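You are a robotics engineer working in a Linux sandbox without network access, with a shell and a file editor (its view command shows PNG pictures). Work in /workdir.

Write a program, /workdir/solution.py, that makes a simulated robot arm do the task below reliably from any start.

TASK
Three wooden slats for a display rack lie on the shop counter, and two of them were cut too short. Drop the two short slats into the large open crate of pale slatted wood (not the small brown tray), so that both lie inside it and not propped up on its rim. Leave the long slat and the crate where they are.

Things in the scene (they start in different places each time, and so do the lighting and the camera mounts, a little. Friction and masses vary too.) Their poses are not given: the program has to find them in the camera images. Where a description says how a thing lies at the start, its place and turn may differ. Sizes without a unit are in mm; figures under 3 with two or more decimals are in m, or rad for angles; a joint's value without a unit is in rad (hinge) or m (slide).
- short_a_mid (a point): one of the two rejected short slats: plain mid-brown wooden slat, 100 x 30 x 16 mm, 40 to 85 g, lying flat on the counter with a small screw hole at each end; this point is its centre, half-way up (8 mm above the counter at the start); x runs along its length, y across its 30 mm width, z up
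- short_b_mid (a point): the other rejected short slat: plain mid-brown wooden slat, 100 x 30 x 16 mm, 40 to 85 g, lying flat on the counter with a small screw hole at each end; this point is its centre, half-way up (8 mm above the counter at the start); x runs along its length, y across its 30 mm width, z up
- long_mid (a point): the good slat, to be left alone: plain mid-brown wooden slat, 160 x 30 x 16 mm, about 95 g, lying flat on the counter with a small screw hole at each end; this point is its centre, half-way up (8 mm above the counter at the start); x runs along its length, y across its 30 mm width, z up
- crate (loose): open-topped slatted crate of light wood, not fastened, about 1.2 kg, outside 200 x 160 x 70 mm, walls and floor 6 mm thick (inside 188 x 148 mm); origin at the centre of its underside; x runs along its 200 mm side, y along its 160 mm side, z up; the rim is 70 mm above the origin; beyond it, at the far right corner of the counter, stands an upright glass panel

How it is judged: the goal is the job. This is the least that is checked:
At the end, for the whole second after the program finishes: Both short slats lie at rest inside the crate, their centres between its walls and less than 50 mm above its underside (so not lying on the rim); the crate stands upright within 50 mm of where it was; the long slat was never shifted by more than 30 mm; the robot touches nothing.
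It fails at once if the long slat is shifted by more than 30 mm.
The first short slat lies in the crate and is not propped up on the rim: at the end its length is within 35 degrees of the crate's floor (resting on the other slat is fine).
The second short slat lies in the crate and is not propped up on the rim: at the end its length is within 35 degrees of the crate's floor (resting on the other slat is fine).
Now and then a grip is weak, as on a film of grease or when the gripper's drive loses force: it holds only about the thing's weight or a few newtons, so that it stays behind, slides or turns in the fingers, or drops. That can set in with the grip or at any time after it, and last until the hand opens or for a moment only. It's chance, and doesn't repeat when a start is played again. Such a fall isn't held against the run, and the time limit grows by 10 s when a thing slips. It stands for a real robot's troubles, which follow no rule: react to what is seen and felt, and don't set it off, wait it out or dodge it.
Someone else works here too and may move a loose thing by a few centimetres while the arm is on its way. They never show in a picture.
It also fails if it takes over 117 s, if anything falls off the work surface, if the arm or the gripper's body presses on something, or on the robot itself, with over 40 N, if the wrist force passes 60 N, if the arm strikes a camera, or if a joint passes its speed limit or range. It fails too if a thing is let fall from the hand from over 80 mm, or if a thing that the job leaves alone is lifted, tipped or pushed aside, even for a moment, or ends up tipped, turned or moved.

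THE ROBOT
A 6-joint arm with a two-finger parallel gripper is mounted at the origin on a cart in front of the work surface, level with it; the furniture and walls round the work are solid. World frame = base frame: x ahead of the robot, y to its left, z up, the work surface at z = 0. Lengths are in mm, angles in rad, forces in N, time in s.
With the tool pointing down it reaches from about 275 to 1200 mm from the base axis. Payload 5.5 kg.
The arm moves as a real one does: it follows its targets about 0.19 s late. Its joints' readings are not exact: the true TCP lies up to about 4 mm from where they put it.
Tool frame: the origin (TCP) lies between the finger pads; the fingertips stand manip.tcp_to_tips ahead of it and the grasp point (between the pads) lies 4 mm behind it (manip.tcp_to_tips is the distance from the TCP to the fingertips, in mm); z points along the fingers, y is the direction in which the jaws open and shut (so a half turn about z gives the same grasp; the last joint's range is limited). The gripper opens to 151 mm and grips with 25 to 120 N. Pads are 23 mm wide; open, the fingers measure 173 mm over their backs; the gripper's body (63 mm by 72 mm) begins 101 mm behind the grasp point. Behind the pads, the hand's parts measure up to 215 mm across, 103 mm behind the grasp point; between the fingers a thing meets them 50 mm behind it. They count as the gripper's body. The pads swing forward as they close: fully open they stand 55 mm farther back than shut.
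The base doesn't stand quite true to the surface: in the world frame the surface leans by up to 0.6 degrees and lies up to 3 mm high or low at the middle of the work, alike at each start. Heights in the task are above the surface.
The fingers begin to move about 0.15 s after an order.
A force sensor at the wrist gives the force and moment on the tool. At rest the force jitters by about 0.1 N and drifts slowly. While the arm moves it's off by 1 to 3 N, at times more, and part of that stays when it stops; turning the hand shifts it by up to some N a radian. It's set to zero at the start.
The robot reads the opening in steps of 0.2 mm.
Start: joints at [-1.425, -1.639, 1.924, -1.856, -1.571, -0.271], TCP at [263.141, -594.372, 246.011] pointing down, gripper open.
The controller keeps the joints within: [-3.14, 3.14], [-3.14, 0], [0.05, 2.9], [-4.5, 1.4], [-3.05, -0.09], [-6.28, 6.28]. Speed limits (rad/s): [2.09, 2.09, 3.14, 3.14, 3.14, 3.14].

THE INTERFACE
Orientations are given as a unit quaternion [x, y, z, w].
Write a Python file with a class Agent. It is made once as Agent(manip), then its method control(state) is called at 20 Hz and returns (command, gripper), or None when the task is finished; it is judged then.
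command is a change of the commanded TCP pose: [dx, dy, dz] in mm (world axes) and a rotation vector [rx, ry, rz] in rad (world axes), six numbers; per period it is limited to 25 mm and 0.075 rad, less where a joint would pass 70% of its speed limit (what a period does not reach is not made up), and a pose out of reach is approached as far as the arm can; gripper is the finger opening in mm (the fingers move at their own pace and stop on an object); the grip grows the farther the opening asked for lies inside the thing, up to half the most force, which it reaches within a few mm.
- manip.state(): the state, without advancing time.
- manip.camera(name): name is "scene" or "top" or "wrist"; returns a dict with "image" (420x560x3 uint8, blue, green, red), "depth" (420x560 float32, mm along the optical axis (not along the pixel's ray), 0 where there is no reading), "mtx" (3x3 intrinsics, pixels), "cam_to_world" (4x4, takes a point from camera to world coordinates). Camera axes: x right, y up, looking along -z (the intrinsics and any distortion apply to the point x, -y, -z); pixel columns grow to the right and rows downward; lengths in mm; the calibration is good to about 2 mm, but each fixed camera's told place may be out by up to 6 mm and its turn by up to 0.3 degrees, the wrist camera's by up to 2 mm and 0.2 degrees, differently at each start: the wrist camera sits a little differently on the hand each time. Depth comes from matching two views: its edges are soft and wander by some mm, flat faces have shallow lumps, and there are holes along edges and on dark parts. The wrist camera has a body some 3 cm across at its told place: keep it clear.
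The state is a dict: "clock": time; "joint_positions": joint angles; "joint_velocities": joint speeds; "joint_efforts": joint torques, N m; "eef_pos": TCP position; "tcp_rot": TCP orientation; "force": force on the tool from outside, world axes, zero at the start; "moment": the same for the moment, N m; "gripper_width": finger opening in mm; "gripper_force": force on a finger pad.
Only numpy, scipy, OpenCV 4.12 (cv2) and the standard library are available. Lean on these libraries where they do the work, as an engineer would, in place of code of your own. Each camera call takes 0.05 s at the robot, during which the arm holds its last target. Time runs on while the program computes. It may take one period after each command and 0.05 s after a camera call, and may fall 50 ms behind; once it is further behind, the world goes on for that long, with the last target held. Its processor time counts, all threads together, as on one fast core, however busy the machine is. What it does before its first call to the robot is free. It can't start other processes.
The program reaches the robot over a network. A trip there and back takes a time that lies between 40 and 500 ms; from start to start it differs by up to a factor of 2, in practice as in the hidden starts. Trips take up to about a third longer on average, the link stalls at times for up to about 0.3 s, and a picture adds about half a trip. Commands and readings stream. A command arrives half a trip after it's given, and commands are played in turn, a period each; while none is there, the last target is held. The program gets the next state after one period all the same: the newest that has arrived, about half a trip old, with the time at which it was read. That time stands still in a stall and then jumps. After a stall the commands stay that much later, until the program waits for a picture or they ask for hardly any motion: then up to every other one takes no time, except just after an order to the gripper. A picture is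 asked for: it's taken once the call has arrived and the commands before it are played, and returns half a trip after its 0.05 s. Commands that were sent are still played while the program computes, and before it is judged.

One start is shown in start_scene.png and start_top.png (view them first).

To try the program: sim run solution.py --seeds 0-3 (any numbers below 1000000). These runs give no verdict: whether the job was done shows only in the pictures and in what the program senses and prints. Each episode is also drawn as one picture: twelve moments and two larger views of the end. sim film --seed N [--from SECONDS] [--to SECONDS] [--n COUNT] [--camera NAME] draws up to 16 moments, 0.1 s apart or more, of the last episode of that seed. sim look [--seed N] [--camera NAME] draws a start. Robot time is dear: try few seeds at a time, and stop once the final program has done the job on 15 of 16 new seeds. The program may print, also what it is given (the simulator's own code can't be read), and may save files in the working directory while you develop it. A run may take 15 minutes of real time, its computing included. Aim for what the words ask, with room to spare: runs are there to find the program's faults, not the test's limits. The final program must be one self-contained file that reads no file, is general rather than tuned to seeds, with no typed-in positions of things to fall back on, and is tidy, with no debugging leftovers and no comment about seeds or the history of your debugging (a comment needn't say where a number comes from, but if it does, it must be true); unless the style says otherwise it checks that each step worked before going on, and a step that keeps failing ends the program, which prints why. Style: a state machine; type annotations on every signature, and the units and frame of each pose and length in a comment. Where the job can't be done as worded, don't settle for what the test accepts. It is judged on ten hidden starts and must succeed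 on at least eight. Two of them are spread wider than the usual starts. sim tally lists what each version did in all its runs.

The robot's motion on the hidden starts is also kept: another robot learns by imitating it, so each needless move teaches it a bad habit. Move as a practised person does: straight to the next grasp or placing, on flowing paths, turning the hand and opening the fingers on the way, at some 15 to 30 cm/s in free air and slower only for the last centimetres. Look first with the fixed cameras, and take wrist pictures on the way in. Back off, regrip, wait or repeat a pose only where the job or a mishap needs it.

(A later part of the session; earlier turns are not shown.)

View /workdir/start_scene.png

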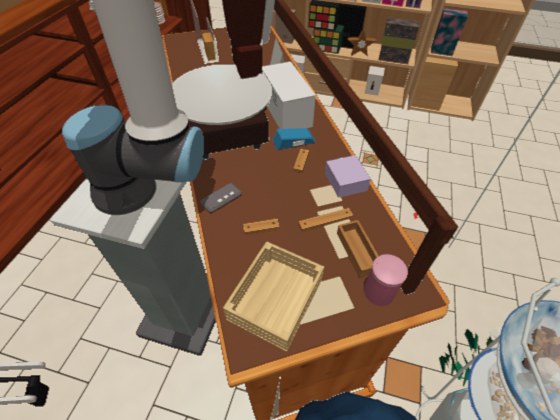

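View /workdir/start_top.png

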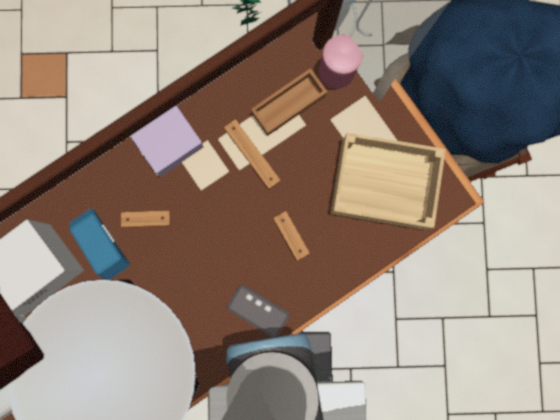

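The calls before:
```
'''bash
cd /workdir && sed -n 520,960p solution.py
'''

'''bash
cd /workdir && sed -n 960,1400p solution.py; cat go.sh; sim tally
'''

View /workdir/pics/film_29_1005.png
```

```text
    return np.clip(cell[..., 0], 0, MAP_SHAPE[0] - 1), np.clip(cell[..., 1], 0, MAP_SHAPE[1] - 1)


def map_clutter(view: View, joints: Array, known: Sequence[Box]) -> Array:
    """Heights (mm, on the map's cells) of all that stands on the counter but the arm and the `known` boxes."""
    height = cv2.medianBlur(view.height, 5)
    raised = view.valid & (height > 11)
    arm = np.zeros(height.shape, np.uint8)
    arm[raised] = on_arm(view.points[raised], joints)
    raised &= view.smooth & (cv2.dilate(arm, np.ones((11, 11), np.uint8)) == 0)
    raised = cv2.morphologyEx(raised.astype(np.uint8), cv2.MORPH_OPEN, np.ones((3, 3), np.uint8)) > 0
    points, height = view.points[raised], height[raised]
    cell = (points[:, :2] - MAP_CORNER) / CELL
    keep = ((cell > 0) & (cell < MAP_SHAPE)).all(1)
    for box in known:
        keep &= (box.gap(points[:, :2]) > 22) | (height > box.height + 25)
    clutter = np.zeros(MAP_SHAPE, np.float32)
    np.maximum.at(clutter, to_cells(points[keep, :2]), height[keep])
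    clutter = cv2.morphologyEx(clutter, cv2.MORPH_CLOSE, np.ones((3, 3), np.uint8))
    # The tops of tall things are out of the pictures, and may overhang.
    clutter[cv2.dilate(clutter, cv2.getStructuringElement(cv2.MORPH_ELLIPSE, (21, 21))) > 340] = TALL
    return clutter


def find_held_slat(view: View, tcp: Array, rotation: Array, tips: float) -> tuple[Array, Array] | None:
    """Centre and axes (3, 3) of the slat in the fingers, in the tool frame, from a wrist picture."""
    local = (view.points - tcp) @ rotation
    wood = (view.smooth & (view.warmth > 0.45) & (view.height > CRATE_HEIGHT + 10)
            & (np.linalg.norm(local, axis=-1) < SHORT + 20))
    wood = cv2.morphologyEx(wood.astype(np.uint8), cv2.MORPH_OPEN, np.ones((5, 5), np.uint8))
    count, labels, stats, _ = cv2.connectedComponentsWithStats(wood)
    if count < 2 or stats[1:, cv2.CC_STAT_AREA].max() < 400:
        return None
    points = local[labels == 1 + stats[1:, cv2.CC_STAT_AREA].argmax()].astype(float)
    mean = points.mean(0)
    # The jaws keep the top face square to the tool's xz plane.
    slope = np.linalg.svd((points - mean)[:, [0, 2]], full_matrices=False)[2][0]
    along = np.array([slope[0], 0, slope[1]]) * np.sign(slope @ (mean[[0, 2]] - [0, tips - 60]))
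    across = np.array([0.0, -1.0, 0.0])
    flat = np.c_[(points - mean) @ along, (points - mean) @ across].astype(np.float32)
    _, (first, second), degrees = cv2.minAreaRect(flat)
    skew = float(wrap_axis(np.radians(degrees + (0 if first > second else 90))))
    normal = np.cross(along, across)
    along = np.cos(skew) * along + np.sin(skew) * across
    far_end = np.percentile((points - mean) @ along, 99.5)
    return (mean + (far_end - SHORT / 2) * along - SLAT_THICKNESS / 2 * normal,
            np.stack([along, np.cross(normal, along), normal], 1))


# ---------------------------------------------------------------- planning

class Obstacles:
    """A height map of the counter, widened by a tight and by a roomy margin."""
    TIGHT, ROOMY = 5.0, 15.0  # mm, sideways

    def __init__(self, surface: Array, clutter: Array, crate: Box, slats: Sequence[Box]) -> None:
        self.surface, self.crate = surface, crate
        heights = clutter.copy()

        def fill(corners: Array, height: float) -> None:
            cells = np.rint((corners - MAP_CORNER)[:, ::-1] / CELL * 16).astype(np.int32)
            cv2.fillConvexPoly(heights, cells, float(height), shift=4)

        fill(crate.outline(5.0), CRATE_HEIGHT + 2)  # its outer faces are less well seen than a slat's edges
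        fill(crate.outline(-CRATE_WALL - CELL), CRATE_WALL)
        for corner in lattice([-1, 1], [-1, 1]) * (CRATE_HALF - CRATE_POST / 2):
            fill(Box(crate.to_world(corner[None])[0], crate.yaw, CRATE_POST, CRATE_POST, 0).outline(), CRATE_HEIGHT)
        for slat in sorted(slats, key=lambda box: box.height):
            fill(slat.outline(), slat.height)
        self.tight, self.roomy = (
            cv2.dilate(heights, cv2.getStructuringElement(cv2.MORPH_ELLIPSE, (2 * int(margin / CELL) + 1,) * 2))
            for margin in (self.TIGHT, self.ROOMY))

    def surface_z(self, xy: Array) -> Array:
        """World z of the counter under world xy (..., 2)."""
        return xy @ self.surface[:2] + self.surface[2]

    def headroom(self, points: Array, roomy: bool = False) -> Array:
        """How far (mm) world points (..., 3) stand above whatever is under or right beside them."""
        heights = self.roomy if roomy else self.tight
        return points[..., 2] - self.surface_z(points[..., :2]) - heights[to_cells(points[..., :2])]

    def upper_arm_clear(self, joints: Array) -> Array:
        """Whether the upper arm's tube (n postures) passes over everything."""
        facing, side = arm_axes(joints[:, 0])
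        along, normal = pitched(facing, joints[:, 1]), pitched(facing, joints[:, 1] - np.pi / 2)
        local = lattice(np.linspace(200, UPPER_ARM + 60, 12), [0], [0])
        local = np.vstack([local + [0, 176 + 68 * np.cos(turn), 68 * np.sin(turn)] for turn in (0, 0.5, 1.0, 1.57)])
        points = UP * SHOULDER_Z + local @ np.stack([along, side, normal], 1)
        return self.headroom(points).min(1) > 10


@dataclass(frozen=True)
class Grasp:
    way_in: Array  # joint path from where the slat is looked at to where the fingers are round it
    opening: float  # mm, on the way in
    held: tuple[Array, Array]  # the slat's centre (mm) and axes in the tool frame, once gripped
    cost: float


def plan_grasp(slat: Box, obstacles: Obstacles, tips: float, raised: float, near: Array | None,
               ceiling: float = np.inf, coarse: bool = False) -> Grasp | None:
    """The best way to grip `slat`, which is not among the `obstacles`; None if there is no safe one.

    The hand may point askew of the slat, which then turns into line as the jaws close. `raised`
    is extra height (mm) for the fingertips; postures close to the joints `near` are preferred.
    Grasps that cost more than `ceiling` are passed over; a `coarse` search is quicker.
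    """
    azimuths = np.radians(np.arange(-30, 81, 3 if coarse else 2))
    azimuth, slope, bite = lattice(azimuths[np.abs(wrap_axis(slat.yaw - azimuths)) < np.radians(50)],
                                   np.radians(np.r_[12:27:1, 27:72:3][::1 + coarse]),
                                   [12, 24, 46] if coarse else [12, 17, 24, 34, 46, 60]).T
    skew = wrap_axis(slat.yaw - azimuth)
    ahead, half = heading(azimuth), slat.width / 2
    near_end = slat.centre - slat.length / 2 * heading(azimuth + skew)
    # From the middle of the near end: forwards to the fingertips, and sideways over the part between them.
    lean = np.abs(skew)
    depth = bite + half * np.sin(lean)
    low, high = -half * np.cos(lean), half / np.cos(lean) + depth * np.tan(lean)
    tip_xy = near_end + depth[:, None] * ahead + (np.sign(skew) * (low + high) / 2)[:, None] * left_of(ahead)
    opening = 10 * np.ceil((high - low + 20) / 10)
    rotation = slanted_hand(azimuth, slope)
    tip_height = 3.5 + raised + np.maximum(slat.height - SLAT_THICKNESS, 0) / 2
    corner = np.array([-PAD_HALF, 0, tips - float(tip_setback(slat.width))])  # the fingertips' lower edge
    position = np.c_[tip_xy, obstacles.surface_z(tip_xy) + tip_height] - rotation @ corner
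    joints = inverse(position, rotation)
    room = arm_room(joints)
    cost = (3.0 * skew**2 + 16.0 / bite + 0.25 / slope**1.5 + 0.6 * np.exp(-np.maximum(room, 0) / 6))
    if near is not None:
        cost += 0.8 * np.linalg.norm(joints - near, axis=1)
    order = np.flatnonzero((room > 0) & (cost < ceiling) & (opening <= 110)
                           & (depth / np.cos(lean) < 0.75 * slat.length))
    order = order[np.argsort(cost[order])]

    footprint = lattice(np.linspace(25, slat.length + 2, 12), [-half, 0, half])
    best: Grasp | None = None
    ways_left = 6 if coarse else 30
    for chunk in np.array_split(order, max(1, len(order) // 150)):
        if len(chunk) == 0 or (best is not None and cost[chunk[0]] > best.cost):
            break
        tight, roomy = np.full((2, len(chunk)), np.inf)
        for width in np.unique(opening[chunk]):
            pick = opening[chunk] == width
            hand = np.vstack([hand_points(width, tips), hand_points(slat.width, tips)])
            points = to_world(hand, position[chunk[pick]], rotation[chunk[pick]])
            allowance = np.where(hand[:, 2] > -40, 2.0, 4.0)  # the pads may come closer than the rest
            tight[pick] = (obstacles.headroom(points) - allowance).min(1)
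            roomy[pick] = (obstacles.headroom(points, roomy=True) - allowance - 6 * (hand[:, 2] < -40)).min(1)
        # The ground that the slat sweeps as the jaws turn and shove it into line must be free.
        overlap = bite[chunk] * (1 - 0.3 * np.sin(lean[chunk]))
        gripped_end = tip_xy[chunk] - overlap[:, None] * ahead[chunk]
        for turned, shoved in ((0.25, 0.5), (0.5, 0.5), (0.5, 1.0), (0.75, 1.0), (1.0, 1.0)):
            ground = to_cells(lay_out(footprint, (1 - shoved) * near_end[chunk] + shoved * gripped_end,
                                      azimuth[chunk] + (1 - turned) * skew[chunk]))
            tight[(obstacles.tight[ground].max(1) > 8) & (lean[chunk] > 0.06)] = -1
            close = obstacles.roomy[ground].max(1) > 8
            tight[close & (lean[chunk] > 0.35)] = -1
            roomy[close & (lean[chunk] > 0.06)] = -1
        total = cost[chunk] + 1.2 * (roomy < 0)
        for k in sorted(np.flatnonzero(tight > 0), key=total.__getitem__):
            i = chunk[k]
            if best is not None and total[k] >= best.cost:
                break
            if ways_left == 0:
                return best
            ways_left -= 1
            way_in = plan_way_in(position[i], rotation[i], opening[i], opening[i], slat, obstacles, tips)
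            if way_in is not None:
                centre = np.r_[tip_xy[i] + (slat.length / 2 - overlap[k]) * ahead[i],
                               obstacles.surface_z(tip_xy[i]) + slat.height / 2]
                axes = np.stack([np.r_[ahead[i], 0], np.r_[left_of(ahead[i]), 0], UP], 1)
                best = Grasp(way_in, float(opening[i]),
                             ((centre - position[i]) @ rotation[i], rotation[i].T @ axes), float(total[k]))
    return best


def plan_way_in(position: Array, rotation: Array, looking: float, arriving: float, slat: Box,
                obstacles: Obstacles, tips: float) -> Array | None:
    """A joint path (n, 6) down to a world TCP pose at `slat`, from where the wrist camera sees the slat.

    The fingers' opening (mm) is `looking` at the path's start, and `arriving` on the way down.
    """
    azimuth, slope = np.arctan2(rotation[1, 2], rotation[0, 2]), np.arcsin(-rotation[2, 2])
    ahead = np.r_[heading(azimuth), 0]
    back, left, up, dip = lattice([25, 60, 90], [-20, 0, 25], [50, 75, 105], [0, 0.15, 0.3]).T
    starts = position + np.outer(up, UP) - np.outer(back, ahead) + np.outer(left, np.cross(UP, ahead))
    start_rotations = slanted_hand(np.full(len(dip), azimuth), slope + dip)
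    face = slat.to_world(lattice(np.linspace(-0.5, 0.5, 7) * slat.length, np.array([-0.5, 0, 0.5]) * slat.width))
    face = np.c_[face, obstacles.surface_z(face) + slat.height]
    seen = in_sight((face - starts[:, None]) @ start_rotations, looking, tips).mean(1)
    clear = obstacles.headroom(to_world(hand_points(looking, tips), starts, start_rotations), roomy=True).min(1) > 10
    usable = np.flatnonzero(clear & (seen > 0.6) & (arm_room(inverse(starts, start_rotations)) > 0))
    cost = up + 0.4 * np.abs(back - 60) + 0.5 * np.abs(left) + 150 * dip + 200 * np.maximum(0.92 - seen, 0)
    share = np.linspace(1, 0, 25)[:, None]
    for i in usable[np.argsort(cost[usable])][:8]:
        way = position + share**2 * (starts[i] - position) + 2 * share * (1 - share) * 20 * UP
        turn = Rotation.from_matrix(start_rotations[i] @ rotation.T).as_rotvec()
        rotations = Rotation.from_rotvec(share**2 * turn).as_matrix() @ rotation
        points = to_world(hand_points(arriving, tips), way, rotations)
        on_slat = ((slat.gap(points[..., :2]) < 3)
                   & (points[..., 2] - obstacles.surface_z(points[..., :2]) < slat.height + 2))
        if obstacles.headroom(points).min() > 0 and not on_slat.any():
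            joints = inverse(way, rotations)
            if arm_room(joints).min() > -0.5 and obstacles.upper_arm_clear(joints).all():
                return joints
    return None


@dataclass(frozen=True)
class Draw:
    """A slat that cannot be gripped where it lies is pressed with a fingertip and drawn nearer."""
    way_in: Array  # joint path from where the slat is looked at to just above it
    opening: float  # mm, while drawing
    pull: Array  # world, mm, along the counter
    landing: Box  # where the slat should come to lie
    cost: float


@dataclass(frozen=True)
class Touches:
    """Safe poses with a fingertip on a slat's near end, the best first."""
    position: Array  # of the TCP, world (n, 3), mm
    rotation: Array  # of the tool (n, 3, 3)
    contact: Array  # world xy (n, 2), mm
    opening: float  # mm
    cost: float  # of the best


def plan_touches(slat: Box, opening: float, roll: float, obstacles: Obstacles, tips: float,
                 near: Array | None) -> Touches | None:
    """Ways to press on `slat`: with both fingertips or, the hand rolled by `roll`, with the right one alone."""
    end = -np.sign(heading(slat.yaw) @ heading(BASE_STOP + 0.62 * np.pi))
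    azimuth, slope, inset, side = lattice(np.radians(np.r_[-10:20:3, 20:60:1, 60:76:3]),
                                          np.radians(np.r_[5:18:1, 18:41:3]), [4.5, 8, 14], [-1, 1]).T
    contact = slat.to_world(np.c_[end * (slat.length / 2 - inset), side * np.maximum(slat.width / 2 - inset, 0)])
    rotation = slanted_hand(azimuth, slope) @ Rotation.from_euler("z", roll).as_matrix()
    tip = np.array([-PAD_HALF, opening / 2 + PAD_THICKNESS if roll else 0, tips - float(tip_setback(opening))])
    position = np.c_[contact, obstacles.surface_z(contact) + slat.height] - rotation @ tip
    joints = inverse(position, rotation)
    room = arm_room(joints)
    cost = 6.0 / inset + 0.12 / slope + 0.4 * np.exp(-np.maximum(room, 0) / 6)
    if near is not None:
        cost += 0.5 * np.linalg.norm(joints - near, axis=1)
    order = np.flatnonzero(room > 0)
    order = order[np.argsort(cost[order])][:2000]
    hand = hand_points(opening, tips)
    points = to_world(hand, position[order], rotation[order])
    over_slat = (slat.gap(points[..., :2]) < 3) & (hand[:, 2] < -40)
    free = (obstacles.headroom(points) - slat.height * over_slat).min(1) > 3.0
    order = order[free]
    cost[order] += 0.6 * (obstacles.headroom(points[free], roomy=True).min(1) < 6)
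    order = order[np.argsort(cost[order])][:60]
    if len(order) == 0:
        return None
    return Touches(position[order], rotation[order], contact[order], opening, float(cost[order[0]]))


def drawn(slat: Box, contact: Array, pull: Array, trailing: float) -> Box:
    """Where `slat` lies once its point `contact` (world xy) is moved by `pull` (world xy).

    With `trailing` 1 it swings in behind like a trailer; with 0 it keeps its direction.
    """
    to_centre = slat.centre - contact
    behind = np.arctan2(-pull[1], -pull[0])
    before = (np.arctan2(to_centre[1], to_centre[0]) - behind + np.pi) % (2 * np.pi) - np.pi
    turn = trailing * (2 * np.arctan(np.tan(before / 2) * np.exp(-np.linalg.norm(pull) / 70)) - before)
    return replace(slat, centre=lay_out(to_centre[None], (contact + pull)[None], np.array([turn]))[0, 0],
                   yaw=slat.yaw + turn)


def plan_pull(slat: Box, touches: Touches, obstacles: Obstacles, tips: float) -> Draw | None:
    """The shortest safe pull after which `slat` is easy to grip, or as much of it as one touch can make."""
    hand = hand_points(touches.opening, tips)
    least, likely, most = TRAILING_ONE_TIP if touches.opening else TRAILING_TWO_TIPS
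    outline = lattice(np.linspace(-0.5, 0.5, 15) * slat.length, np.array([-0.5, 0.5]) * slat.width)
    best: Draw | None = None
    for direction in np.radians([-130, -150, -110, -170, -90, 170, -70, 145, 120]):
        step = PULL_STEP * np.r_[heading(direction), heading(direction) @ obstacles.surface[:2]]
        able, made, cramped = np.ones(len(touches.position), bool), 0, False
        for count in range(1, 20):
            base = DRAW_COST + touches.cost + count * PULL_STEP / 60
            if best is not None and base + 1.5 > best.cost:
                break
            ground = np.vstack([drawn(slat, touches.contact[0], count * step[:2], trailing).to_world(outline)
                                for trailing in (least, most)])
            if obstacles.tight[to_cells(ground)].max() > 8:
                break
            cramped = cramped or (count > 1 and obstacles.roomy[to_cells(ground)].max() > 8)
            if made == count - 1:
                moved = touches.position + count * step
                joints = np.nan_to_num(inverse(moved, touches.rotation))
                still = (able & (arm_room(joints) > 0) & obstacles.upper_arm_clear(joints)
                         & (obstacles.headroom(to_world(hand, moved, touches.rotation)).min(1) > 3.0))
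                if still.any():
                    able, made = still, count
            if made < min(count, 2):
                break
            if count not in (3, 5, 7, 9, 12, 15, 19):
                continue
            base += 0.7 * cramped + 3.0 * (made < count)
            ceiling = DRAW_COST if best is None else min(DRAW_COST, best.cost - base - 0.2)
            if ceiling < 1.0:
                continue
            grasp = plan_grasp(drawn(slat, touches.contact[0], count * step[:2], likely), obstacles, tips, 0.0, None,
                               ceiling, coarse=True)
            if grasp is None:
                continue
            total = base + grasp.cost
            for i in np.flatnonzero(able)[:8] if best is None or total < best.cost else []:
                way_in = plan_way_in(touches.position[i] + TOUCH_GAP * UP, touches.rotation[i], LOOK_OPENING,
                                     touches.opening, slat, obstacles, tips)
                if way_in is not None:
                    best = Draw(way_in, touches.opening, made * step,
                                drawn(slat, touches.contact[i], made * step[:2], likely), total)
                    break
    return best


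def plan_draw(slat: Box, obstacles: Obstacles, tips: float, near: Array | None) -> Draw | None:
    """How to draw `slat`, which is not among the `obstacles`, to where it can be gripped; None if there is no way.

    Both fingertips hold it best. With one tip of the open hand, the hand's body keeps further from the crate.
    """
    for opening, roll in ((0.0, 0.0), (50.0, 0.35), (90.0, 0.35)):
        touches = plan_touches(slat, opening, roll, obstacles, tips, near)
        draw = None if touches is None else plan_pull(slat, touches, obstacles, tips)
        if draw is not None:
            return draw
    return None


@dataclass(frozen=True)
class Placing:
    joints: Array  # at the release
    lookout: Array  # joints for the look from above the crate
    landing: Box  # where the slat should come to lie


def plan_placing(held: tuple[Array, Array], crate: Box, inside: Sequence[Box], last: bool, obstacles: Obstacles,
                 hand: Array, near: Array) -> Placing | None:
    """Where to let go of the slat `held` (tool frame), beside the slats `inside`, close to the joints `near`."""
    slat = slat_points(*held)
    azimuth, slope, x, y = lattice(np.radians(np.arange(-30, 91, 10)), np.radians(np.arange(17.5, 71, 7.5)),
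                                   np.arange(-60, 61, 12), np.arange(-44, 45, 11)).T
    rotation = slanted_hand(azimuth, slope)
    along = rotation @ held[1][:, 0]
    tilt, yaw = np.arcsin(np.clip(-along[:, 2], -1, 1)), np.arctan2(along[:, 1], along[:, 0])
    centre = crate.to_world(np.c_[x, y])
    outline = lay_out(lattice(np.linspace(-0.5, 0.5, 5) * SHORT, np.array([-0.5, 0.5]) * SLAT_WIDTH), centre, yaw)
    wall_gap = -crate.gap(outline).max(1) - CRATE_WALL
    slat_gap = np.min([np.full(len(x), 40.0)] + [other.gap(outline).min(1) for other in inside], 0)
    lowest = np.abs((rotation @ held[1])[:, 2]) @ [SHORT / 2, SLAT_WIDTH / 2, SLAT_THICKNESS / 2]
    centre_height = CRATE_WALL + 9 + lowest + SLAT_THICKNESS * (slat_gap < 5)
    position = np.c_[centre, obstacles.surface_z(centre) + centre_height] - rotation @ held[0]
    joints = inverse(position, rotation)
    off_middle = np.abs(((centre - crate.centre) * left_of(heading(yaw))).sum(1))
    cost = (centre_height / 20 + 2.5 * np.exp(-np.maximum(wall_gap - 10, 0) / 8) + 2.0 * (slat_gap < 5)
            + np.exp(-np.maximum(slat_gap, 0) / 10) + 0.8 * np.linalg.norm(joints - near, axis=1)
            + (0 if last else np.maximum(28 - off_middle, 0) / 14))
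    order = np.flatnonzero((wall_gap > 10) & (np.abs(tilt) < 0.75) & (arm_room(joints) > 3))
    order = order[np.argsort(cost[order])][:500]
    if len(order) == 0:
        return None
    # Let go from higher up where the hand would come too close to the rim.
    extra = np.maximum(8 - obstacles.headroom(to_world(hand, position[order], rotation[order]), True).min(1), 0)
    extra = np.maximum(extra, 5 - obstacles.headroom(to_world(slat, position[order], rotation[order])).min(1))
    fall = centre_height[order] + extra - CRATE_WALL - SLAT_THICKNESS / 2
    for k in np.argsort(cost[order] + extra / 12):
        i = order[k]
        if fall[k] > 55:
            continue
        above = CRATE_HEIGHT + 22 + lowest[i] - centre_height[i]
        poses = position[i] + np.array([extra[k] * UP, above * UP - 15 * np.cross(UP, rotation[i, :, 1])])
        release, lookout = both = inverse(poses, rotation[[i, i]])
        if arm_room(both).min() > 0:
            landing = Box(centre[i], float(yaw[i]), SHORT, SLAT_WIDTH, CRATE_WALL + SLAT_THICKNESS)
            return Placing(release, lookout, landing)
    return None


def plan_crate_view(crate: Box, hand: Array, obstacles: Obstacles, near: Array) -> Array | None:
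    """Joints close to `near` from which the wrist camera sees the crate's floor past the fingers."""
    azimuth, slope = lattice(np.radians(np.arange(-10, 71, 5)), np.radians(np.arange(35, 61, 5))).T
    rotation = slanted_hand(azimuth, slope)
    position = np.c_[crate.centre - 85 * heading(azimuth), np.full(len(slope), CRATE_HEIGHT + 60)]
    joints = inverse(position, rotation)
    clear = obstacles.headroom(to_world(hand, position, rotation), roomy=True).min(1) > 20
    good = np.flatnonzero(clear & (arm_room(joints) > 5))
    if len(good) == 0:
        return None
    return joints[good[(np.linalg.norm(joints[good] - near, axis=1) - slope[good]).argmin()]]


def shifted(joints: Array, shift: Array) -> Array:
    """The joints for the TCP moved by `shift` (world, mm)."""
    position, rotation = forward(joints)
    return inverse(position + shift, rotation)[0]


def eased(joints: Array, shift: Array) -> Array:
    """The joints for the TCP moved by `shift` (world, mm), the hand turned as little as gives the arm room."""
    position, (rotation,) = forward(joints)
    level = np.cross(UP, rotation[:, 2])
    turns = lattice(np.linspace(-0.24, 0.24, 13), np.linspace(-0.3, 0.12, 8))
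    rotations = Rotation.from_rotvec(
        np.outer(turns[:, 0], UP) + np.outer(turns[:, 1], level / max(np.linalg.norm(level), 1e-6))).as_matrix()
    options = inverse(np.repeat(position + shift, len(turns), 0), rotations @ rotation)
    cost = np.linalg.norm(turns, axis=1) + 0.1 * np.maximum(2.0 - arm_room(options), 0)
    return np.nan_to_num(options[cost.argmin()])


def curve(controls: Sequence[Array]) -> Array:
    """A smooth joint path (n, 6) from the first control posture to the last, drawn towards those between."""
    degree = min(2, len(controls) - 1)
    knots = np.r_[[0] * degree, np.linspace(0, 1, len(controls) - degree + 1), [1] * degree]
    return BSpline(knots, np.array(controls), degree)(np.linspace(0, 1, 120))


def pace(path: Array, gentle_start: bool, gentle_end: bool, top_speed: float = FREE_SPEED) -> Array:
    """The joint targets (m, 6), one to a period, that run `path` from rest to rest within the speed limits."""
    position, rotation = forward(path)
    turns = Rotation.from_matrix(rotation[1:] @ rotation[:-1].transpose(0, 2, 1)).magnitude()
    # Turning counts as the distance that takes as long at full speed.
    steps = np.max([np.linalg.norm(np.diff(position, axis=0), axis=1), turns * FREE_SPEED / TURN_SPEED,
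                    np.abs(np.diff(path[:, :5], axis=0)).max(1) * FREE_SPEED / JOINT_SPEED], 0) + 1e-6
    travelled = np.r_[0, np.cumsum(steps)]
    marks = np.linspace(0, travelled[-1], 400)
    speed = np.full(len(marks), top_speed)
    for distance, gentle in ((marks, gentle_start), (travelled[-1] - marks, gentle_end)):
        speed = np.minimum(speed, np.sqrt(2 * ACCELERATION * distance))
        if gentle:
            speed = np.minimum(speed, CLOSE_SPEED + 3.0 * distance)
    clock = np.r_[0, np.cumsum(2 * np.diff(marks) / (speed[1:] + speed[:-1]))]
    ticks = np.linspace(0, clock[-1], int(np.ceil(clock[-1] / PERIOD)) + 1)[1:]
    reached = np.interp(ticks, clock, marks)
    return np.stack([np.interp(reached, travelled, angles) for angles in path.T], -1)


def lagging(start: Array, targets: Array) -> Array:
    """The joint path that the arm really takes from `start`, two samples to a period: it cuts corners."""
    keep = np.exp(-PERIOD / 2 / SERVO_LAG)
```

```text
    keep = np.exp(-PERIOD / 2 / SERVO_LAG)
    held = np.repeat(np.vstack([targets, *[targets[-1]] * 8]), 2, axis=0)
    return start + lfilter([1 - keep], [1, -keep], held - start, axis=0)


def plan_path(start: Array, goal: Array, body: Array, obstacles: Obstacles, rise: float = 0.0,
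              sink: float = 0.0) -> Array | None:
    """Joint targets for the shortest of a family of arches that keeps the tool-frame points `body` clear.

    The path sets off upwards by at least `rise` and arrives from at least `sink` above (mm);
    these legs are run slowly at the very end, and beside the crate they may lean away from it.
    """
    ends, end_rotations = forward(np.array([start, goal]))
    end_headroom = np.minimum(obstacles.headroom(to_world(body, ends, end_rotations)).min(1), 0)
    outwards = ends[:, :2] - obstacles.crate.centre
    outwards = np.pad(outwards / np.linalg.norm(outwards, axis=1, keepdims=True), ((0, 0), (0, 1)))
    outwards *= obstacles.crate.gap(ends[:, :2])[:, None] > 0

    @lru_cache
    def leg(end: int, height: float, splay: float) -> list[Array]:
        """Control postures along a straight line up from one end."""
        return [eased((start, goal)[end], level * (UP + splay * outwards[end]))
                for level in [*np.arange(20, height - 34, 25), height] if level > 0]

    heights = np.array([0, 25, 55, 90, 130])
    arches = lattice(rise + heights, sink + heights, [0, 50, 110], [0, 0.4])
    for up, down, hump, splay in arches[np.argsort(arches @ [1.0, 1.0, 0.9, 150])]:
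        first, last = leg(0, up, splay), leg(1, down, splay)[::-1]
        middle = [eased(((first or [start])[-1] + (last or [goal])[0]) / 2, hump * UP)] if hump else []
        controls = [start, *first, *middle, *last, goal]
        targets = pace(curve(controls), rise > 0, sink > 0)
        probe = lagging(start, targets)
        if arm_room(probe).min() < min(0, arm_room(start[None])[0]) - 1:
            continue
        position, rotation = forward(probe)
        points = to_world(body, position, rotation)
        # Margins grow with the distance from the path's ends.
        away = np.linalg.norm(position[:, None] - ends, axis=2)
        needed = np.minimum((end_headroom + 0.15 * np.maximum(away - 10, 0) - 1).min(1), 18)
        headroom = np.where(away.min(1) < 120, obstacles.headroom(points).min(1),
                            obstacles.headroom(points, roomy=True).min(1))
        if (headroom > needed).all() and obstacles.upper_arm_clear(probe).all():
            return targets
    return None


# ---------------------------------------------------------------- the state machine

class Failure(Exception):
    """The job cannot go on; the message says why."""


class Step(Enum):
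    SURVEY = auto()
    CHOOSE = auto()
    APPROACH = auto()
    DRAW = auto()
    GRIP = auto()
    CARRY = auto()
    PLACE = auto()
    SEARCH = auto()
    VERIFY = auto()
    DONE = auto()


Moves = Generator[Array, None, Any]  # yields one TCP command to a period
HOLD = np.zeros(6)


class Agent:
    SHUT, EMPTY = 4.0, 11.0  # mm: the opening asked for to grip, and one that no slat fits in

    def __init__(self, manip: Any) -> None:
        self.manip = manip
        self.tips = float(manip.tcp_to_tips)  # mm
        self.state: dict[str, Any] = {}
        self.joints = np.zeros(6)  # as commanded
        self.opening = 151.0  # as commanded, mm
        self.surface = np.zeros(3)  # world z = (x, y, 1) . surface
        self.clutter = np.zeros(MAP_SHAPE, np.float32)  # heights, mm
        self.top_offset: Array | None = None  # world xy, mm: from the top camera's poses to the wrist camera's
        self.crate: Box
        self.long_slat: Box
        self.waiting: list[Box] = []  # short slats on the counter; the first is the one being fetched
        self.inside: list[Box] = []  # short slats in the crate
        self.plan: Grasp | Draw
        self.placing: Placing
        self.held: tuple[Array, Array]  # the gripped slat's centre (mm) and axes in the tool frame
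        self.raised = 0.0  # extra height for the fingertips after a bump, mm
        self.draws = 0
        self.mishaps: dict[str, int] = {}
        self.moves = self.run()

    def control(self, state: dict[str, Any]) -> tuple[Array, float] | None:
        self.state = state
        command = next(self.moves, None)
        return None if command is None else (command, self.opening)

    def run(self) -> Moves:
        steps = {Step.SURVEY: self.survey, Step.CHOOSE: self.choose, Step.APPROACH: self.approach,
                 Step.DRAW: self.draw, Step.GRIP: self.grip, Step.CARRY: self.carry, Step.PLACE: self.place,
                 Step.SEARCH: self.search, Step.VERIFY: self.verify}
        self.joints = np.array(self.state["joint_positions"], float)
        step = Step.SURVEY
        try:
            while step is not Step.DONE:
                if self.state["clock"] > TIME_LIMIT:
                    raise Failure("out of time")
                step = yield from steps[step]()
            print("Done: both short slats lie in the crate.")
        except Failure as failure:
            print(f"Stopped in {step.name}: {failure}.")

    # ---- steps

    def survey(self) -> Moves:
        """Find the crate, the slats and the clutter with the fixed cameras."""
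        yield HOLD
        top = View(self.manip.camera("top"), None)
        crate = find_crate(top, None)
        if crate is None:
            self.mishap("the crate is not seen")
            return Step.SURVEY
        slats = find_on_counter(top, crate)
        shorts, longs = ([slat for slat in slats if slat.length == length] for length in (SHORT, LONG))
        if len(shorts) < 2 or not longs:
            self.mishap("the three slats are not all seen")
            return Step.SURVEY
        self.crate, self.long_slat, self.waiting = crate, longs[0], shorts[:2]
        known = [crate, self.long_slat, *self.waiting]
        scene = View(self.manip.camera("scene"), crate)
        self.clutter = np.maximum(map_clutter(top, self.joints, known), map_clutter(scene, self.joints, known))
        return Step.CHOOSE

    def choose(self) -> Moves:
        """Pick the slat that is easiest to fetch."""
        yield HOLD
        plans = [(self.plan_for(slat, None, False), slat) for slat in self.waiting]
        if all(plan is None or plan.cost > DRAW_COST for plan, _ in plans):
            plans = [(self.plan_for(slat, None, True), slat) for slat in self.waiting]
        plans = [(plan, slat) for plan, slat in plans if plan is not None]
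        if not plans:
            return Step.VERIFY
        self.plan, first = min(plans, key=lambda pair: pair[0].cost)
        self.waiting.sort(key=lambda slat: slat is not first)
        return Step.APPROACH

    def approach(self) -> Moves:
        """Go to just short of the slat, look at it, and reach round it or over its near end."""
        targets = self.path_to(self.plan.way_in[0], self.hand(), self.obstacles(self.waiting))
        yield from self.follow(targets, self.plan.opening if isinstance(self.plan, Grasp) else LOOK_OPENING)
        if not self.update_slats(self.wrist_view()):
            self.mishap("the slat is not where it was")
            return Step.SEARCH
        plan = self.plan_for(self.waiting[0], self.joints, True)
        if plan is None:
            self.mishap("seen from close by, the slat is out of safe reach")
            return Step.CHOOSE
        self.plan = plan
        hand, obstacles = hand_points(plan.opening, self.tips), self.obstacles(self.waiting)
        targets = plan_path(self.joints, plan.way_in[-1], hand, obstacles, sink=20)
        if targets is None:
            targets = np.vstack([self.path_to(plan.way_in[0], hand, obstacles),
                                 pace(plan.way_in, True, True, DRAW_SPEED)])
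        if not (yield from self.follow(targets, plan.opening, self.bump_alarm(BUMP_FORCE))):
            self.mishap("the hand bumps into something")
            self.raised += 2.0
            return Step.APPROACH
        return Step.GRIP if isinstance(plan, Grasp) else Step.DRAW

    def draw(self) -> Moves:
        """Feel for the slat with the fingertips, press on it and draw it nearer."""
        self.draws += 1
        if self.draws > 2 * MAX_TRIES:
            raise Failure("the slats do not come within reach when drawn")
        free = float(self.state["force"][2])

        def press() -> float:
            return float(self.state["force"][2]) - free

        (above,), _ = forward(self.joints)
        start, depth = self.joints, 0.0  # mm below `above`
        for _ in range(round(8.0 / PERIOD)):
            reached = above[2] - self.state["eef_pos"][2]
            if reached < -0.5 and press() < 5.0:  # still on the way down: the sensor's offset keeps changing
                free += press()
            if press() > TOUCH_FORCE or reached > TOUCH_GAP + 5:
                break
            depth = max(depth, min(depth + 0.4, reached + TOUCH_LEAD))
            yield self.move_to(shifted(start, -depth * UP))
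        if press() <= TOUCH_FORCE:
            self.mishap("the fingertips miss the slat")
            return Step.CHOOSE
        depth = reached + (PRESS_FORCE - press()) / PRESS_STIFFNESS
        way = np.array([shifted(start, share * self.plan.pull) for share in np.linspace(0, 1, 30)])
        for joints in pace(way, False, False, DRAW_SPEED):
            if press() > 45.0:
                self.mishap("the fingertips press too hard")
                break
            depth += 0.04 * (PRESS_FORCE - press()) / PRESS_STIFFNESS
            yield self.move_to(shifted(joints, -depth * UP))
        else:
            self.waiting[0] = self.plan.landing
        return Step.CHOOSE

    def grip(self) -> Moves:
        """Close the fingers and check that they hold the slat."""
        bumped = self.bump_alarm(GRIP_BUMP_FORCE)
        self.opening = self.SHUT
        yield from self.wait(lambda: self.state["gripper_force"] > 25 or self.empty() or bumped(), 2.0)
        if self.state["gripper_force"] > 25 and not self.empty():
            self.held = self.plan.held
            return Step.CARRY
        if bumped():
            self.raised += 2.0
        self.mishap("the slat is not gripped firmly")
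        yield from self.release(self.plan.opening)
        return Step.APPROACH

    def carry(self) -> Moves:
        """Lift the slat, take it over the crate, and see how it and the crate lie."""
        slat = self.waiting.pop(0)
        placing = self.placing_for()
        targets = self.path_to(placing.lookout, self.hand_and_slat(), self.obstacles(self.waiting), rise=90)
        yield from self.follow(targets, alarm=self.empty)
        if not self.empty():
            view = self.wrist_view()
            self.update_crate(view)
            self.held = find_held_slat(view, *self.tool_pose(view), self.tips) or self.held
        if self.empty():
            self.mishap("the slat slips from the fingers")
            self.waiting.insert(0, slat)
            stayed_behind = slat.gap(self.state["eef_pos"][:2]) < 40
            return Step.CHOOSE if stayed_behind else Step.SEARCH
        self.placing = self.placing_for()
        return Step.PLACE

    def place(self) -> Moves:
        """Lower the slat into the crate and let go."""
        targets = self.path_to(self.placing.joints, self.hand_and_slat(), self.obstacles(self.waiting), sink=15)
        bumped = self.bump_alarm(BUMP_FORCE)
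        yield from self.follow(targets, alarm=lambda: bumped() or self.empty())
        if self.empty():
            self.mishap("the slat slips from the fingers")
            return Step.SEARCH
        yield from self.release(self.state["gripper_width"] + 16)
        self.inside.append(self.placing.landing)
        self.raised = 0.0
        return Step.CHOOSE if self.waiting else Step.VERIFY

    def search(self) -> Moves:
        """After a mishap, find out afresh which slats are in the crate and where the others lie."""
        yield from self.look_into_crate(2)
        top = View(self.manip.camera("top"), self.crate)
        slats = find_on_counter(top, self.crate)
        if sum(slat.length == SHORT for slat in slats) + len(self.inside) < 2:  # it may have come to lie on edge
            on_edge = SlatFinder(top, SLAT_WIDTH, SLAT_THICKNESS).find(
                SHORT, lambda xy: np.min([box.gap(xy) for box in [self.crate, *slats]], 0) > 5)
            slats += [slat for _, slat in on_edge[:1]]
        if self.top_offset is not None:
            slats = [replace(slat, centre=slat.centre + self.top_offset) for slat in slats]
        self.long_slat = next((slat for slat in slats if slat.length == LONG
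                               and self.long_slat.gap(slat.centre) < 50), self.long_slat)
        self.waiting = [slat for slat in slats if slat.length == SHORT][:2 - len(self.inside)]
        return Step.CHOOSE if self.waiting else Step.VERIFY

    def verify(self) -> Moves:
        """Check the crate's contents; the job is done if both slats lie in it."""
        if self.inside:
            yield from self.look_into_crate(len(self.inside))
        if len(self.inside) >= 2:
            return Step.DONE
        if self.waiting:
            places = " and ".join(f"({slat.centre[0]:.0f}, {slat.centre[1]:.0f}) mm" for slat in self.waiting)
            raise Failure(f"{len(self.inside)} of 2 slats in the crate; no safe grasp at {places}, "
                          "because the scale keeps the base from turning that way")
        self.mishap("a slat is seen neither lying in the crate nor on the counter")
        return Step.SEARCH

    # ---- what is known

    def mishap(self, what: str) -> None:
        """Note a step that did not work; the same trouble too often ends the job."""
        self.mishaps[what] = self.mishaps.get(what, 0) + 1
        if self.mishaps[what] >= MAX_TRIES:
            raise Failure(f"{what}, {MAX_TRIES} times")
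        print(f"{self.state['clock']:.1f} s: {what}.")

    def obstacles(self, slats: Sequence[Box]) -> Obstacles:
        """Everything to keep clear of, with these short slats on the counter."""
        return Obstacles(self.surface, self.clutter, self.crate, [self.long_slat, *self.inside, *slats])

    def hand(self) -> Array:
        """Tool-frame points of the hand at the commanded opening."""
        return hand_points(self.opening, self.tips)

    def hand_and_slat(self) -> Array:
        """Tool-frame points of the hand and the slat in it."""
        return np.vstack([hand_points(self.state["gripper_width"], self.tips), slat_points(*self.held)])

    def empty(self) -> bool:
        """Whether the fingers have closed on nothing."""
        return self.state["gripper_width"] < self.EMPTY

    def bump_alarm(self, force: float) -> Callable[[], bool]:
        """A test for a `force` (N) on the hand that is not there now."""
        resting = np.array(self.state["force"])
        return lambda: bool(np.linalg.norm(self.state["force"] - resting) > force)

    def wrist_view(self) -> View:
        view = View(self.manip.camera("wrist"), self.crate)
        self.state = self.manip.state()
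        return view

    def tool_pose(self, view: View) -> tuple[Array, Array]:
        """The world TCP position and tool rotation at which a wrist picture was taken."""
        tool = view.pose @ np.linalg.inv(WRIST_CAMERA)
        return tool[:3, 3], tool[:3, :3]

    def update_slats(self, view: View) -> bool:
        """Take the slats' poses from a wrist picture; False if the one being fetched is not in it."""
        self.surface = view.surface
        before = [self.long_slat, *self.waiting]
        after = find_again(view, before, self.crate)
        offsets = [new.centre - old.centre for old, new in zip(before, after) if new is not None]
        offsets = [offset for offset in offsets if np.linalg.norm(offset) < 16]
        offset = np.zeros(2)
        if offsets and self.top_offset is None:
            self.top_offset = offset = np.mean(offsets, 0)
            self.crate = replace(self.crate, centre=self.crate.centre + offset)
            self.clutter = np.roll(self.clutter, np.rint(offset / CELL).astype(int), (0, 1))
        self.long_slat, *self.waiting = (new or replace(old, centre=old.centre + offset)
                                         for old, new in zip(before, after))
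        self.crate = find_crate(view, self.crate) or self.crate
        return after[1] is not None

    def update_crate(self, view: View) -> None:
        """Take the poses of the crate and of the slats in it from a wrist picture."""
        self.crate = find_crate(view, self.crate) or self.crate
        if self.inside:
            self.inside = find_in_crate(view, self.crate, 1)[:1] or self.inside

    def plan_for(self, slat: Box, near: Array | None, may_draw: bool) -> Grasp | Draw | None:
        """A grasp of the slat or, if there is no good one, a way to draw it nearer; close to the joints `near`."""
        obstacles = self.obstacles([other for other in self.waiting if other is not slat])
        grasp = plan_grasp(slat, obstacles, self.tips, self.raised, near)
        if not may_draw or (grasp is not None and grasp.cost < DRAW_COST + 1.5):
            return grasp
        return plan_draw(slat, obstacles, self.tips, near) or grasp

    def placing_for(self) -> Placing:
        hand = hand_points(self.state["gripper_width"] + 16, self.tips)
        placing = plan_placing(self.held, self.crate, self.inside, not self.waiting, self.obstacles(self.waiting),
                               hand, self.joints)
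        if placing is None:
            raise Failure("there is no safe way to lay the slat in the crate")
        return placing

    def path_to(self, goal: Array, body: Array, obstacles: Obstacles, rise: float = 0.0, sink: float = 0.0) -> Array:
        """Joint targets from here to `goal`; see `plan_path`."""
        targets = plan_path(self.joints, goal, body, obstacles, rise, sink)
        if targets is None:
            raise Failure("there is no free path for the arm")
        return targets

    # ---- moves

    def move_to(self, joints: Array) -> Array:
        """The command (world mm, world rotation vector) that takes the target on to `joints`."""
        (old, new), (was, now) = forward(np.array([self.joints, joints]))
        self.joints = joints
        return np.r_[new - old, Rotation.from_matrix(now @ was.T).as_rotvec()]

    def follow(self, targets: Array, opening: float | None = None,
               alarm: Callable[[], bool] = lambda: False) -> Moves:
        """Run through joint targets, changing to `opening` (mm) on the way; False if an `alarm` cuts that short."""
        change_at = 0
        if opening is not None and opening != self.opening:
            points = to_world(hand_points(max(opening, self.opening), self.tips), *forward(targets))
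            cramped = np.flatnonzero(self.obstacles(self.waiting).headroom(points).min(1) < 6)
            if opening > self.opening:  # open once the wider hand has room, short of the path's end
                change_at = min(cramped[cramped < 0.7 * len(targets)].max(initial=-1) + 1, len(targets) - 1)
            else:  # be narrow in time
                closing = round((self.opening - opening) / FINGER_SPEED / PERIOD)
                self.opening = opening
                for _ in range(closing - cramped.min(initial=closing)):
                    yield HOLD
        for index, joints in enumerate(targets):
            if opening is not None and index >= change_at:
                self.opening = opening
            if alarm():
                stride = joints - self.joints
                for share in (0.6, 0.3):
                    yield self.move_to(self.joints + share * stride)
                return False
            yield self.move_to(joints)
        return True

    def wait(self, done: Callable[[], bool], limit: float) -> Moves:
        """Hold still until `done`, for at most `limit` s; returns whether it came about."""
        for _ in range(round(limit / PERIOD)):
            yield HOLD
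            if done():
                return True
        return False

    def release(self, opening: float) -> Moves:
        """Open the fingers (mm) and check that they have let go."""
        gripping = min(self.state["gripper_width"], opening - 8)
        self.opening = opening
        if not (yield from self.wait(lambda: self.state["gripper_width"] > gripping + 3, 3.0)):
            raise Failure("the fingers do not open")

    def look_into_crate(self, expected: int) -> Moves:
        """Raise the hand over the crate's near side and see which slats lie in it."""
        obstacles = self.obstacles(self.waiting)
        goal = plan_crate_view(self.crate, self.hand(), obstacles, self.joints)
        if goal is None:
            raise Failure("the wrist camera cannot be brought over the crate")
        if np.linalg.norm(np.diff(forward(np.array([goal, self.joints]))[0], axis=0)) > 25:
            yield from self.follow(self.path_to(goal, self.hand(), obstacles))
        view = self.wrist_view()
        self.crate = find_crate(view, self.crate) or self.crate
        self.inside = find_in_crate(view, self.crate, expected)[:2]
cat solution.py dbg_tail.py > dbg.py; sim run dbg.py --seeds $1
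version 1, grab.py: 2 runs, on seeds 0-1; peak wrist force 0 N, highest fall 0 mm, largest shift of a thing to be left alone 0 mm
version 2, grab.py: 6 runs, on seeds 20,23,52,67,77,90; peak wrist force 0 N, highest fall 0 mm, largest shift of a thing to be left alone 0 mm
version 3, probe.py: 1 runs, on seeds 20; peak wrist force 4 N, highest fall 0 mm, largest shift of a thing to be left alone 0 mm
version 4, probe2.py: 1 runs, on seeds 1; peak wrist force 1 N, highest fall 0 mm, largest shift of a thing to be left alone 0 mm
version 5, probe3.py: 1 runs, on seeds 3; peak wrist force 1 N, highest fall 0 mm, largest shift of a thing to be left alone 0 mm
version 6, p4.py: 1 runs, on seeds 21; peak wrist force 1 N, highest fall 0 mm, largest shift of a thing to be left alone 0 mm
version 7, dbg.py: 2 runs, on seeds 15,21; peak wrist force 18 N, highest fall 18 mm, largest shift of a thing to be left alone 0 mm
version 8, dbg.py: 2 runs, on seeds 77,82; peak wrist force 40 N, highest fall 24 mm, largest shift of a thing to be left alone 0 mm
version 9, dbg.py: 2 runs, on seeds 46,70; peak wrist force 18 N, highest fall 11 mm, largest shift of a thing to be left alone 0 mm
version 10, dbg.py: 2 runs, on seeds 46,70; peak wrist force 18 N, highest fall 13 mm, largest shift of a thing to be left alone 0 mm
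version 11, dbg.py: 6 runs, on seeds 1000-1005; peak wrist force 46 N, highest fall 23 mm, largest shift of a thing to be left alone 15 mm
version 12, dbg.py: 3 runs, on seeds 1000-1001,1005; peak wrist force 45 N, highest fall 14 mm, largest shift of a thing to be left alone 0 mm
The program as it stands hasn't run.
```

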